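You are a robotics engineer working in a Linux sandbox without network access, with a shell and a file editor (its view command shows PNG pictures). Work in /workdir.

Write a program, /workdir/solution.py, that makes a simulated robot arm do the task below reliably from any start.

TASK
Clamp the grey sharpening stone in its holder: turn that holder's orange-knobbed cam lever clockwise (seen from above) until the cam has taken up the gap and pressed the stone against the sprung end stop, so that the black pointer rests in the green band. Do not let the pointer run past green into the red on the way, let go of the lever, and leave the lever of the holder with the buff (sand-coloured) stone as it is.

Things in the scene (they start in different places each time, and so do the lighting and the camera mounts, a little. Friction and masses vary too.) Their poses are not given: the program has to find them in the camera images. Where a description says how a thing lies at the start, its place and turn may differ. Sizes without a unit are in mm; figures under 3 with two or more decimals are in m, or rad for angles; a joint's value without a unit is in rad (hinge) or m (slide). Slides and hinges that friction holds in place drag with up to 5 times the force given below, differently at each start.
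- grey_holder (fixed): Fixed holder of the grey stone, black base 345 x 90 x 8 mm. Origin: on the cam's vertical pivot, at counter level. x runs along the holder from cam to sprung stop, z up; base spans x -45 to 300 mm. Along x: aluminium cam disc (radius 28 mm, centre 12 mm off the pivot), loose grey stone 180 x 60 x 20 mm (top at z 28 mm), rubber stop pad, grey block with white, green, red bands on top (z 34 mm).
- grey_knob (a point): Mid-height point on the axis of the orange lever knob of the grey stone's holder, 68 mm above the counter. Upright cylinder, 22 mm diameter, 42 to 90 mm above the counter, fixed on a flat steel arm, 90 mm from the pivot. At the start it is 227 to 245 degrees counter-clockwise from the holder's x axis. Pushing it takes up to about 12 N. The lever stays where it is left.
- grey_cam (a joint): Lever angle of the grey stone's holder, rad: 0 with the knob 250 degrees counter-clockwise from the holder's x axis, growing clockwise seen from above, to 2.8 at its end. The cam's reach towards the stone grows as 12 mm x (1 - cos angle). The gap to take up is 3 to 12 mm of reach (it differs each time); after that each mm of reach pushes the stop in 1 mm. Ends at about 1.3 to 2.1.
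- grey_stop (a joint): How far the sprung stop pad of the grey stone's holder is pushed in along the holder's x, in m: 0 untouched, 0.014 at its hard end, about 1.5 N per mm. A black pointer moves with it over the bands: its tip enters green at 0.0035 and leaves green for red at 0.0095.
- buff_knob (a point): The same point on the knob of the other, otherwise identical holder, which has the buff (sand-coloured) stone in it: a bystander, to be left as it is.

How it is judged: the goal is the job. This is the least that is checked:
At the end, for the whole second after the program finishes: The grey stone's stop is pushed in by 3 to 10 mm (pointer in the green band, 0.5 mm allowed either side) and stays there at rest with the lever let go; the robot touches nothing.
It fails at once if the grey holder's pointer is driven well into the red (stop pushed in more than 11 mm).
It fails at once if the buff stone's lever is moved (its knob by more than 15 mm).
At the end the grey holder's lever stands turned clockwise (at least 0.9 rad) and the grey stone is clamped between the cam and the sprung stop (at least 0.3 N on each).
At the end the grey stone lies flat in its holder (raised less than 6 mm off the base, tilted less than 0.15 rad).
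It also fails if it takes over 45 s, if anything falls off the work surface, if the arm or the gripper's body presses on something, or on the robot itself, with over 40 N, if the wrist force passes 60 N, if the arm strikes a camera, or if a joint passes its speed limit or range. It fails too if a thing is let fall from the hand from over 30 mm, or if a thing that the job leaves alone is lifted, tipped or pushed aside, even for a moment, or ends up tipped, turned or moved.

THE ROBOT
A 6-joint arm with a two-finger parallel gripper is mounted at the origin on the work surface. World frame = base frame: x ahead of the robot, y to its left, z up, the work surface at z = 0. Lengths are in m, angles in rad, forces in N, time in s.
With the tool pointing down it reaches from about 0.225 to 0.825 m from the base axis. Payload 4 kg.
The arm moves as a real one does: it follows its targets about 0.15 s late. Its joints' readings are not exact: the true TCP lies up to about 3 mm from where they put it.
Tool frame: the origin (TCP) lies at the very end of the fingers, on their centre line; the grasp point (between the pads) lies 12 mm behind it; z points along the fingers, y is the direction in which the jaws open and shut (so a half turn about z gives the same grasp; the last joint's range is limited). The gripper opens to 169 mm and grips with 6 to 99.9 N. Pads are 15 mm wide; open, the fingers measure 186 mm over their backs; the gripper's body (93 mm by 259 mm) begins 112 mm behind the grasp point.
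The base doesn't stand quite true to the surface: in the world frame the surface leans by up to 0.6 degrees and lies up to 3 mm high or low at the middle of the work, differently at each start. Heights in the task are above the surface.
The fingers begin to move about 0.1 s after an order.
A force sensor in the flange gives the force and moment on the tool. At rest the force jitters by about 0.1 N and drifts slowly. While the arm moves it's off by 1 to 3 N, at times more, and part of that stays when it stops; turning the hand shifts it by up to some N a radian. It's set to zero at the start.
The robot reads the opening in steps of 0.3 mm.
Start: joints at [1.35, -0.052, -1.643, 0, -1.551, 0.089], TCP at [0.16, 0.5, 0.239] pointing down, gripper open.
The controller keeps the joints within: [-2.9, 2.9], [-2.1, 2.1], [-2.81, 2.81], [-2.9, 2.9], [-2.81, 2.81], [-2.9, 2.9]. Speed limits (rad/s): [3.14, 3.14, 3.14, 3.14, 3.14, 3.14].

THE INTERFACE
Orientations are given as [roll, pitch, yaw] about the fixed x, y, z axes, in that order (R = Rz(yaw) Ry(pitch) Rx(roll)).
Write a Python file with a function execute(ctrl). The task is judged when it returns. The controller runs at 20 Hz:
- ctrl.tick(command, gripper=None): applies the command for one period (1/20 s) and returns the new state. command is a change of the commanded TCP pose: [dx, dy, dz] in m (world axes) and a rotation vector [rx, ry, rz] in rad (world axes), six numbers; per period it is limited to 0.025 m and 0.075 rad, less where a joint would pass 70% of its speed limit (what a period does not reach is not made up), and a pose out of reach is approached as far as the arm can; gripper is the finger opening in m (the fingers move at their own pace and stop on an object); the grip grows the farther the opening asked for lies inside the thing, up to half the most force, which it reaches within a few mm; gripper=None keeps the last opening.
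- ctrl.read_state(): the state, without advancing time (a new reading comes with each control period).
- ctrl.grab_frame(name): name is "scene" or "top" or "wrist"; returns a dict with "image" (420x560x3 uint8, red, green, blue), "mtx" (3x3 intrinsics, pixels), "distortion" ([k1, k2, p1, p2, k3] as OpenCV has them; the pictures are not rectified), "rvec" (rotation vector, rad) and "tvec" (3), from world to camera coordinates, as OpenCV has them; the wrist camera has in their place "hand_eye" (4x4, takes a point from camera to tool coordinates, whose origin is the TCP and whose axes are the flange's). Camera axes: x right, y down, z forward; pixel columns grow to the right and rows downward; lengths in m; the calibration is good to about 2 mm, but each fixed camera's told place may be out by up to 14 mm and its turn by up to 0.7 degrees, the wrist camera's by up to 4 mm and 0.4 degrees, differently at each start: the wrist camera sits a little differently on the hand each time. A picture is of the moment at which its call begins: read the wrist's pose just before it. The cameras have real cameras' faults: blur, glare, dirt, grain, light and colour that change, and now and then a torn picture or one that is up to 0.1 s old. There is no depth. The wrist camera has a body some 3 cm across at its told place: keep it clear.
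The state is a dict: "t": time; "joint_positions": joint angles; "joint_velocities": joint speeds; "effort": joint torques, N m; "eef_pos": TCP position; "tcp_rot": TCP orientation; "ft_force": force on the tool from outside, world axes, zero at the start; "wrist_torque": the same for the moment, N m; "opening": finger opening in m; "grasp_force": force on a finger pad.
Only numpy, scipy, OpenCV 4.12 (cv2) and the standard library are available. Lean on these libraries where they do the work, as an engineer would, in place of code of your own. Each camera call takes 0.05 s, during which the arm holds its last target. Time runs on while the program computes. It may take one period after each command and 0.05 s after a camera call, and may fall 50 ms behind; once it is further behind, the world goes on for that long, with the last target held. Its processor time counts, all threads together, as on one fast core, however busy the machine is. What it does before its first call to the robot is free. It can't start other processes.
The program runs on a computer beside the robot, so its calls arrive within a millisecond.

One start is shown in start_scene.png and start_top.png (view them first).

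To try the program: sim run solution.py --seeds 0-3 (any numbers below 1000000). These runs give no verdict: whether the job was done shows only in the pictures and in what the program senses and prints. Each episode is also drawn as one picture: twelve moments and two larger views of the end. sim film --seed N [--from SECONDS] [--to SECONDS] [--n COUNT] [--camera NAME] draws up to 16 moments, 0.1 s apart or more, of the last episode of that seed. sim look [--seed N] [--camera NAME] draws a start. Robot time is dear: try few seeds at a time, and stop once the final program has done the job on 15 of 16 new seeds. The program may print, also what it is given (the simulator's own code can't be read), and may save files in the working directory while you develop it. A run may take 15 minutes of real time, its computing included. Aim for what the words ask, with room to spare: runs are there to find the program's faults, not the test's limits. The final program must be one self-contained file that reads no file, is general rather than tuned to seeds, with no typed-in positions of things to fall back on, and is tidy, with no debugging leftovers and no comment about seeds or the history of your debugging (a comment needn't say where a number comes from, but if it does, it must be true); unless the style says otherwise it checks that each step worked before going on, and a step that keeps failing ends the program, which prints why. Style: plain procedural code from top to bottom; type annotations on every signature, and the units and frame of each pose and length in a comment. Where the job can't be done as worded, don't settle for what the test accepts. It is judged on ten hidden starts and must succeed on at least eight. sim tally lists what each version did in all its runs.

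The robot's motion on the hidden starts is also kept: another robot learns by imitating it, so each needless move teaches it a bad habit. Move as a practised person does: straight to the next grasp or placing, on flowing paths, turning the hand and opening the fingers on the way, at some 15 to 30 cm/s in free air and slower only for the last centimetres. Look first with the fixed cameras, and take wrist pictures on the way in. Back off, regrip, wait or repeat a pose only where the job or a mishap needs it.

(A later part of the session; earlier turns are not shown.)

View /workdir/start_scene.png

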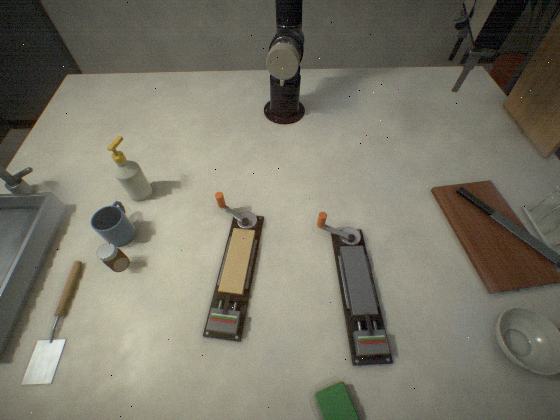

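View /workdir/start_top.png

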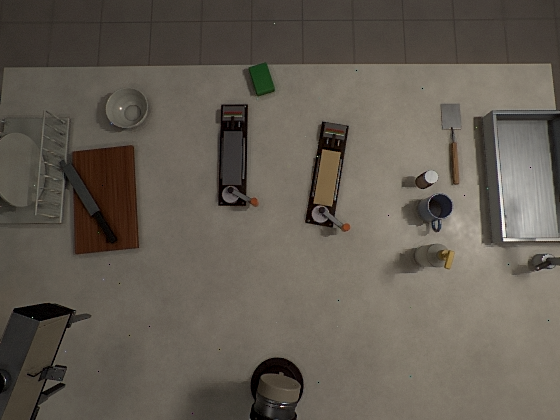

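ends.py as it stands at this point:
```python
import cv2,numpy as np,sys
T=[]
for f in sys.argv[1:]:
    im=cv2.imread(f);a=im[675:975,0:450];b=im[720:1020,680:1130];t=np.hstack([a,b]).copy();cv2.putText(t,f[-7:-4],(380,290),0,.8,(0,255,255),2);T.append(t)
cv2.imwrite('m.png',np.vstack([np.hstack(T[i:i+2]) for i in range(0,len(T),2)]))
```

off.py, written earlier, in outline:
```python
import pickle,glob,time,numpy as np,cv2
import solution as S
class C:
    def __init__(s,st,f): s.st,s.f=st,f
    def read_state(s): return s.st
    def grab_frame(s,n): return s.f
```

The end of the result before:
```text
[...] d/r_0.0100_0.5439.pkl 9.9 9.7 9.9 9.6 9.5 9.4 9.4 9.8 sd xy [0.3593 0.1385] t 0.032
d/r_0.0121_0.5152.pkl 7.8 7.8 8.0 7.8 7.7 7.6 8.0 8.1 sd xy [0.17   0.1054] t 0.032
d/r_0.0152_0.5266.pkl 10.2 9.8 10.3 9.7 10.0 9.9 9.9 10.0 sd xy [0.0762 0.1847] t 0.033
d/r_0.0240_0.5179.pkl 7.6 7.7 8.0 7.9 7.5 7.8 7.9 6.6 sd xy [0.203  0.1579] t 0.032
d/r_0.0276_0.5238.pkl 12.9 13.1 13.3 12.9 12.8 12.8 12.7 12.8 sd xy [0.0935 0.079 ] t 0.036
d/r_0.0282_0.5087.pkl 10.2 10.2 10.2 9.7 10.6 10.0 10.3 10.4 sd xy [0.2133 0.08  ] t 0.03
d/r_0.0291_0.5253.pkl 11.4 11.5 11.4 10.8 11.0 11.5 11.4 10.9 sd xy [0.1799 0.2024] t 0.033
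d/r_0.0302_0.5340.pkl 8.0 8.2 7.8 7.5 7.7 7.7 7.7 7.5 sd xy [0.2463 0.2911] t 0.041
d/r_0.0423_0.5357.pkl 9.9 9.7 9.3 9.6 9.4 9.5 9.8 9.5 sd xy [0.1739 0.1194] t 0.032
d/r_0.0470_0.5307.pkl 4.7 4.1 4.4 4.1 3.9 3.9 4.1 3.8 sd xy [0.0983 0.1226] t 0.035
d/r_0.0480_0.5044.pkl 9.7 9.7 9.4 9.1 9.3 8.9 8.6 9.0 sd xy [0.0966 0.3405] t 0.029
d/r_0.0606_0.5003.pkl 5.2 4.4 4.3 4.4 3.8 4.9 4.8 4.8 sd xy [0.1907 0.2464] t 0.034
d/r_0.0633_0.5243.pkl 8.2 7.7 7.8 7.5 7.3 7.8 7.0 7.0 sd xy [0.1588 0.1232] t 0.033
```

```bash
cd /workdir; awk 'length>112' solution.py; sim run solution.py --seeds 208 | grep -v drawn; sim run solution.py --seeds 300-307 | grep -v -e drawn -e printed
```

```text
seed 208: ran (8.8 s)
  peaks (forces smoothed over 0.04 s; joint_speed as a share of its limit): {'wrist_N': 22.22, 'joint_speed': 0.46}
  printed:
    Clamped: the pointer shows 7.5 mm, in the green band.
1 run
seed 300: ran (9.9 s)
  peaks (forces smoothed over 0.04 s; joint_speed as a share of its limit): {'wrist_N': 19.81, 'joint_speed': 0.46}
    Clamped: the pointer shows 6.9 mm, in the green band.
seed 301: ran (10.4 s)
  peaks (forces smoothed over 0.04 s; joint_speed as a share of its limit): {'wrist_N': 9.65, 'joint_speed': 0.45}
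    Clamped: the pointer shows 6.5 mm, in the green band.
seed 302: ran (10.05 s)
  peaks (forces smoothed over 0.04 s; joint_speed as a share of its limit): {'wrist_N': 25.84, 'joint_speed': 0.49}
    Clamped: the pointer shows 5.2 mm, in the green band.
seed 303: ran (10.1 s)
  peaks (forces smoothed over 0.04 s; joint_speed as a share of its limit): {'wrist_N': 15.32, 'joint_speed': 0.45}
    Clamped: the pointer shows 6.8 mm, in the green band.
seed 304: ran (9.01 s, 0.11 s of it while the program computed)
  peaks (forces smoothed over 0.04 s; joint_speed as a share of its limit): {'wrist_N': 18.53, 'joint_speed': 0.49}
    Clamped: the pointer shows 5.0 mm, in the green band.
seed 305: ran (10.1 s)
  peaks (forces smoothed over 0.04 s; joint_speed as a share of its limit): {'wrist_N': 17.5, 'joint_speed': 0.48}
    Clamped: the pointer shows 7.2 mm, in the green band.
seed 306: ran (10.1 s)
  peaks (forces smoothed over 0.04 s; joint_speed as a share of its limit): {'wrist_N': 19.75, 'joint_speed': 0.46}
    Clamped: the pointer shows 7.2 mm, in the green band.
seed 307: ran (8.75 s, 0.1 s of it while the program computed)
  peaks (forces smoothed over 0.04 s; joint_speed as a share of its limit): {'wrist_N': 21.79, 'joint_speed': 0.5}
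    Clamped: the pointer shows 6.5 mm, in the green band.
8 run
```

```bash
cd /workdir; sim run solution.py --seeds 308-315 | grep -v -e drawn -e printed; python3 ends.py pics/film_*_30[0-7].png; cp m.png m2.png; python3 ends.py pics/film_*_30[89].png pics/film_*_31?.png; sim tally
```

View /workdir/m2.png

View /workdir/m.png

```text
seed 308: ran (10.05 s)
  peaks (forces smoothed over 0.04 s; joint_speed as a share of its limit): {'wrist_N': 15.02, 'joint_speed': 0.48}
    Clamped: the pointer shows 6.7 mm, in the green band.
seed 309: ran (9.0 s)
  peaks (forces smoothed over 0.04 s; joint_speed as a share of its limit): {'wrist_N': 13.58, 'joint_speed': 0.46}
    Clamped: the pointer shows 7.0 mm, in the green band.
seed 310: ran (8.9 s)
  peaks (forces smoothed over 0.04 s; joint_speed as a share of its limit): {'wrist_N': 11.36, 'joint_speed': 0.46}
    Clamped: the pointer shows 6.4 mm, in the green band.
seed 311: ran (9.0 s)
  peaks (forces smoothed over 0.04 s; joint_speed as a share of its limit): {'wrist_N': 12.85, 'joint_speed': 0.51}
    Clamped: the pointer shows 6.7 mm, in the green band.
seed 312: ran (8.75 s)
  peaks (forces smoothed over 0.04 s; joint_speed as a share of its limit): {'wrist_N': 17.55, 'joint_speed': 0.48}
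    Clamped: the pointer shows 6.4 mm, in the green band.
seed 313: ran (8.8 s)
  peaks (forces smoothed over 0.04 s; joint_speed as a share of its limit): {'wrist_N': 7.83, 'joint_speed': 0.49}
    Clamped: the pointer shows 7.2 mm, in the green band.
seed 314: ran (9.9 s)
  peaks (forces smoothed over 0.04 s; joint_speed as a share of its limit): {'wrist_N': 13.76, 'joint_speed': 0.49}
    Clamped: the pointer shows 6.8 mm, in the green band.
seed 315: ran (8.8 s)
  peaks (forces smoothed over 0.04 s; joint_speed as a share of its limit): {'wrist_N': 25.04, 'joint_speed': 0.5}
    Clamped: the pointer shows 6.5 mm, in the green band.
8 run
version 1, grab.py: 8 runs, on seeds 0-7; peak wrist force 0 N, highest fall 0 mm, largest shift of a thing to be left alone 0 mm
version 2, survey.py: 3 runs, on seeds 0-2; peak wrist force 2 N, highest fall 0 mm, largest shift of a thing to be left alone 0 mm
version 3, dev.py: 3 runs, on seeds 0-2; peak wrist force 26 N, highest fall 0 mm, largest shift of a thing to be left alone 13 mm
version 4, dev.py: 4 runs, on seeds 3-6; peak wrist force 27 N, highest fall 0 mm, largest shift of a thing to be left alone 13 mm
version 5, dev.py: 4 runs, on seeds 1,4,6-7; peak wrist force 22 N, highest fall 0 mm, largest shift of a thing to be left alone 16 mm
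version 6, dev.py: 6 runs, on seeds 8-13; peak wrist force 20 N, highest fall 0 mm, largest shift of a thing to be left alone 16 mm
version 7, solution.py: 16 runs, on seeds 200-215; peak wrist force 24 N, highest fall 0 mm, largest shift of a thing to be left alone 16 mm
version 8, dev.py: 1 runs, on seeds 208; peak wrist force 24 N, highest fall 0 mm, largest shift of a thing to be left alone 8 mm
version 9, solution.py as it stands: 17 runs, on seeds 208,300-315; peak wrist force 26 N, highest fall 0 mm, largest shift of a thing to be left alone 17 mm
```

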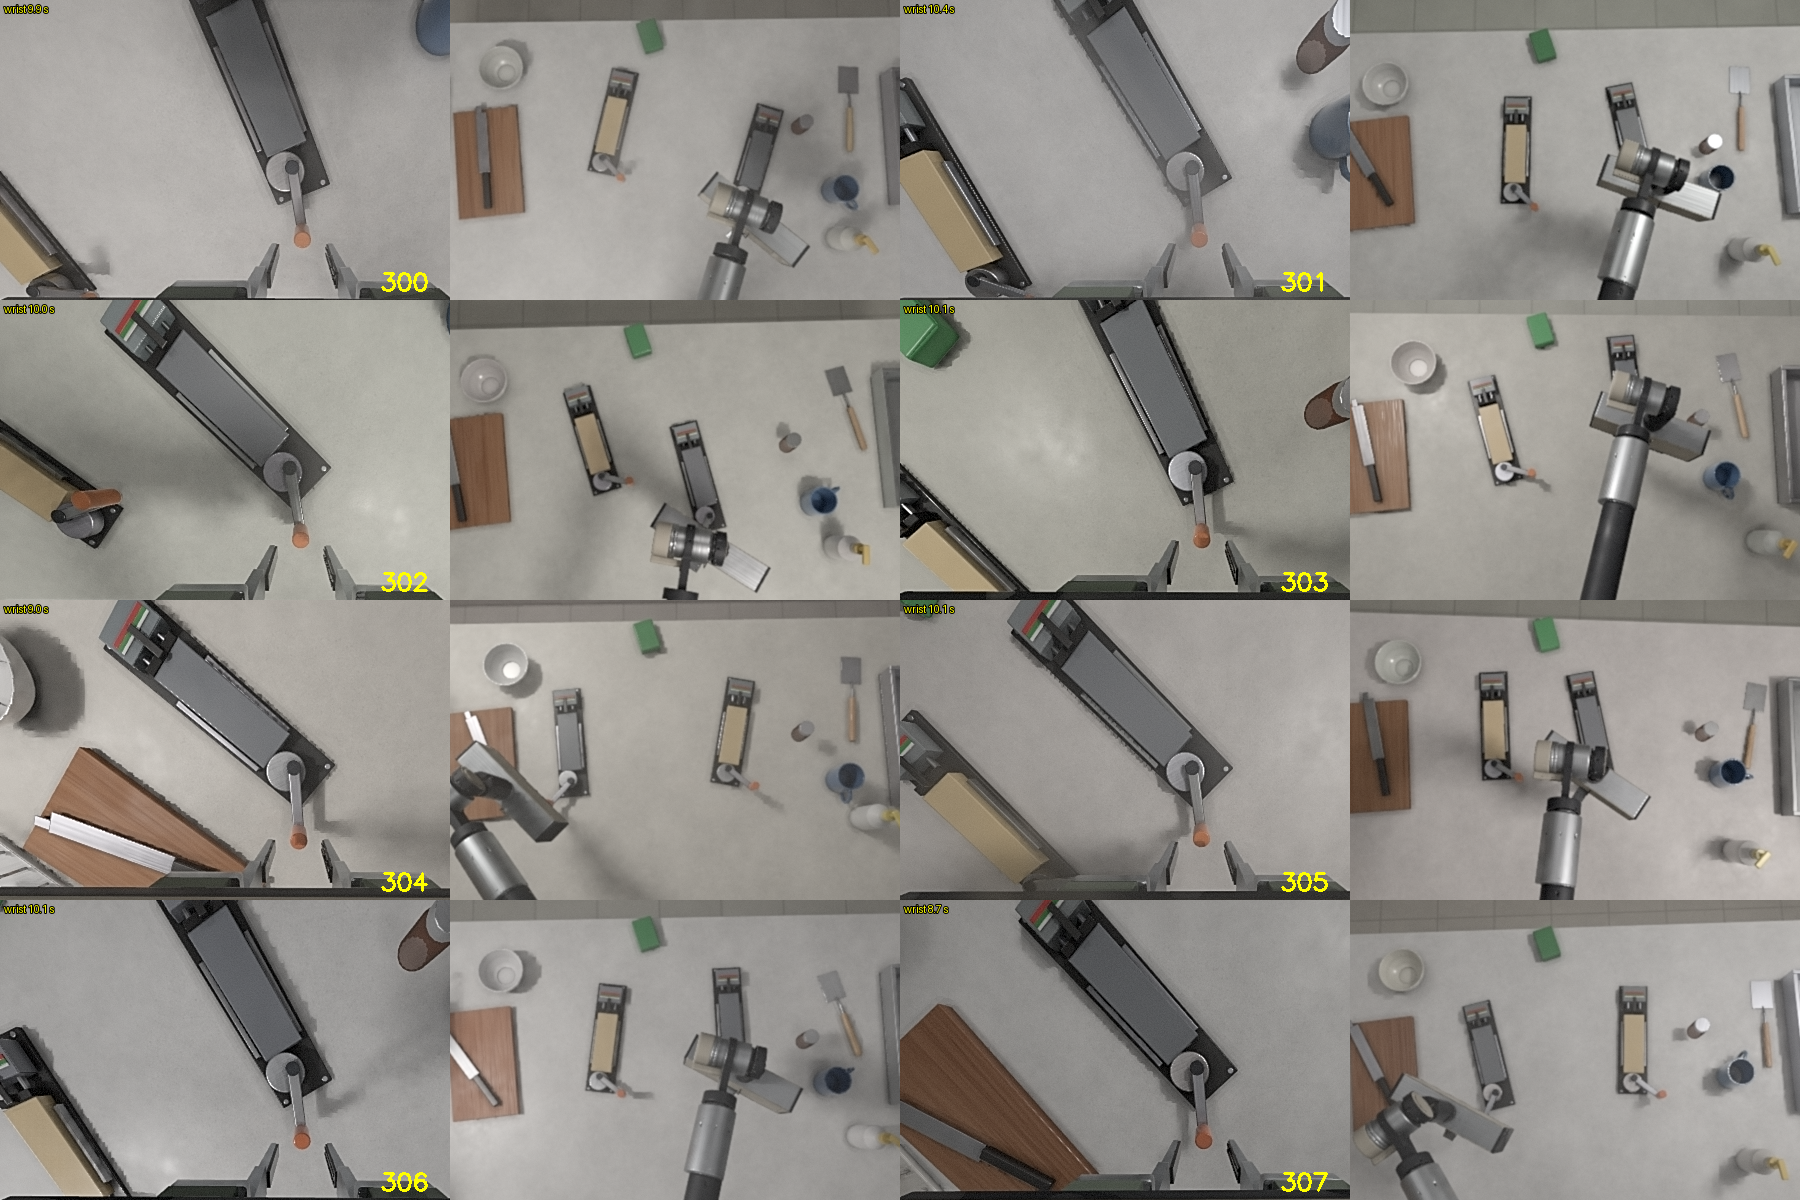

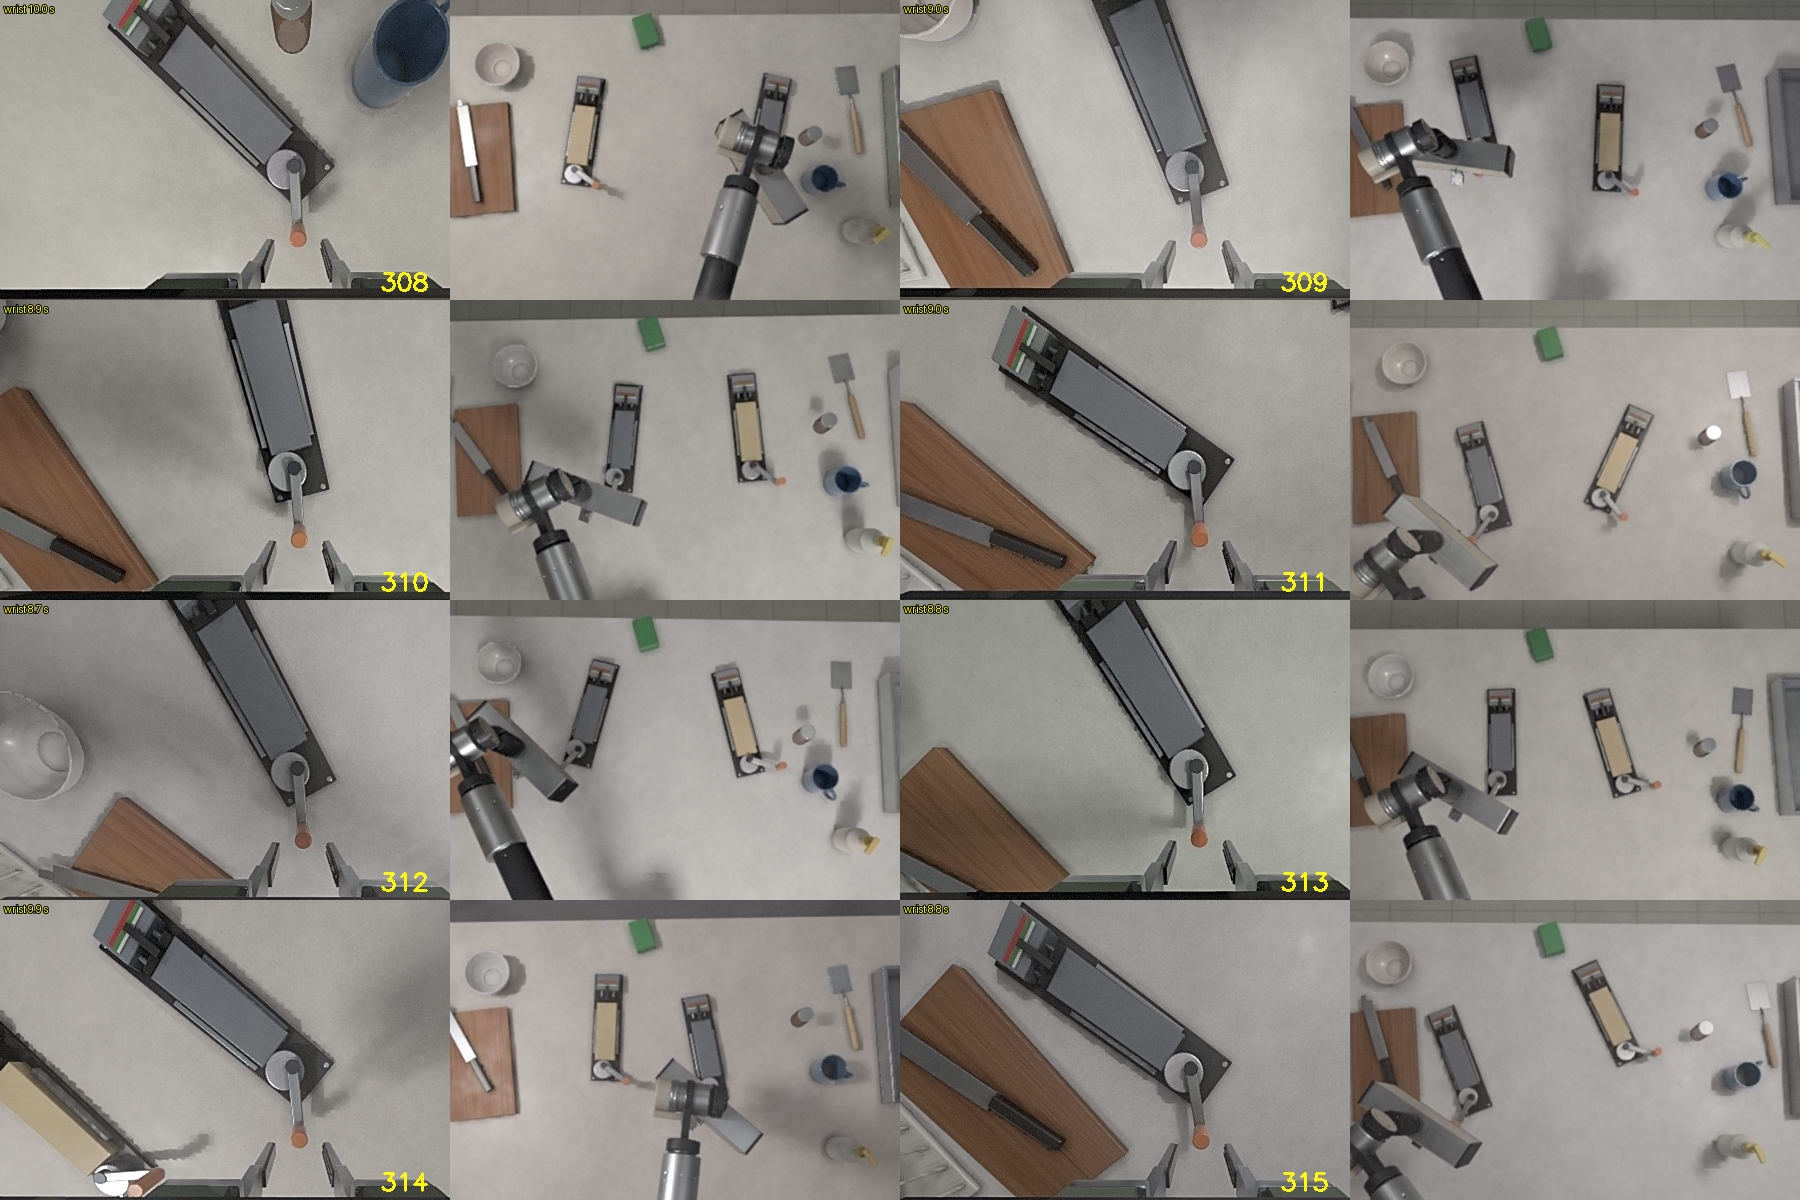

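```bash
cd /workdir; python3 - <<'E'
from off import *
for p in sorted(glob.glob('d/r_*')):
    fr,tk,ev=pickle.load(open(p,'rb'));h=[e[3] for e in ev if e[0]=='approach'][0]
    s=[s for c,g,s in tk if s['grasp_force']>8][-1]
    print(p[2:10],'grey stone travel mm %.1f'%((.016+S.reach(S.cam_at(h,s['eef_pos']))-.016-S.reach(h[3])-.0015)*1e3))
T=[]
for f in sorted(glob.glob('pics/film_*_3[01]?.png'),key=lambda f:f[-7:]):
    im=cv2.imread(f);a=cv2.cvtColor(im[:225,:300],6).astype('f4');b=cv2.cvtColor(im[450:675,900:],6).astype('f4');b*=np.median(a)/np.median(b)
    t=cv2.resize(np.clip(np.dstack([b,b,a])*1.3,0,255).astype('u1'),None,fx=1.5,fy=1.5,interpolation=2);cv2.putText(t,f[-7:-4],(380,325),0,.8,(0,255,255),2);T.append(t)
cv2.imwrite('m.png',np.vstack([np.hstack(T[i:i+4]) for i in range(0,16,4)]))
E
```

View /workdir/m.png

```text
r_0.0038 grey stone travel mm 10.7
r_0.0087 grey stone travel mm 8.7
r_0.0100 grey stone travel mm 13.8
r_0.0121 grey stone travel mm 12.2
r_0.0152 grey stone travel mm 16.3
r_0.0240 grey stone travel mm 9.7
r_0.0276 grey stone travel mm 16.7
r_0.0282 grey stone travel mm 12.4
r_0.0291 grey stone travel mm 15.9
r_0.0302 grey stone travel mm 12.1
r_0.0423 grey stone travel mm 13.2
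r_0.0470 grey stone travel mm 9.2
r_0.0480 grey stone travel mm 14.0
r_0.0606 grey stone travel mm 8.0
r_0.0633 grey stone travel mm 12.9
```

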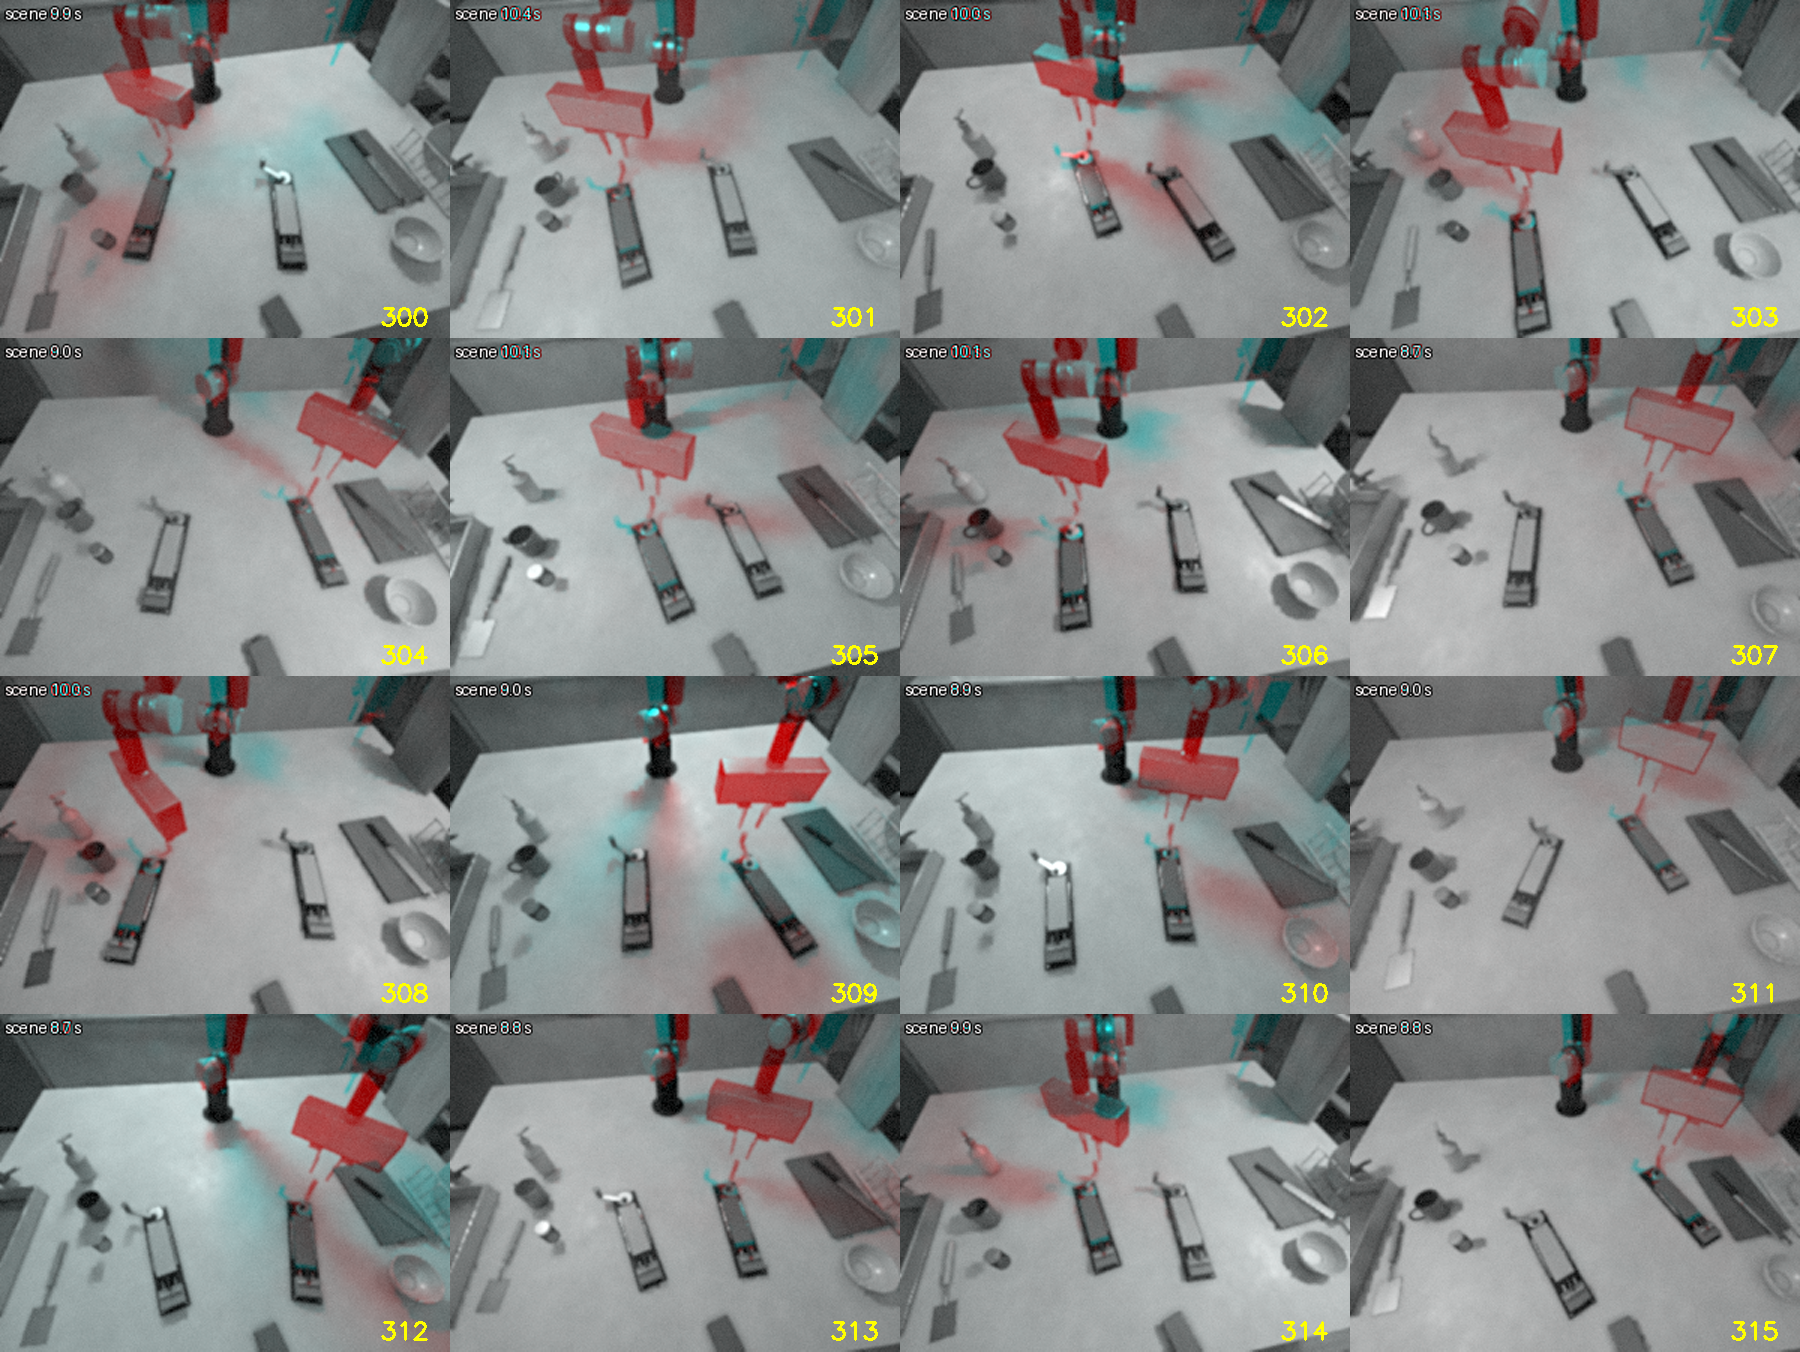

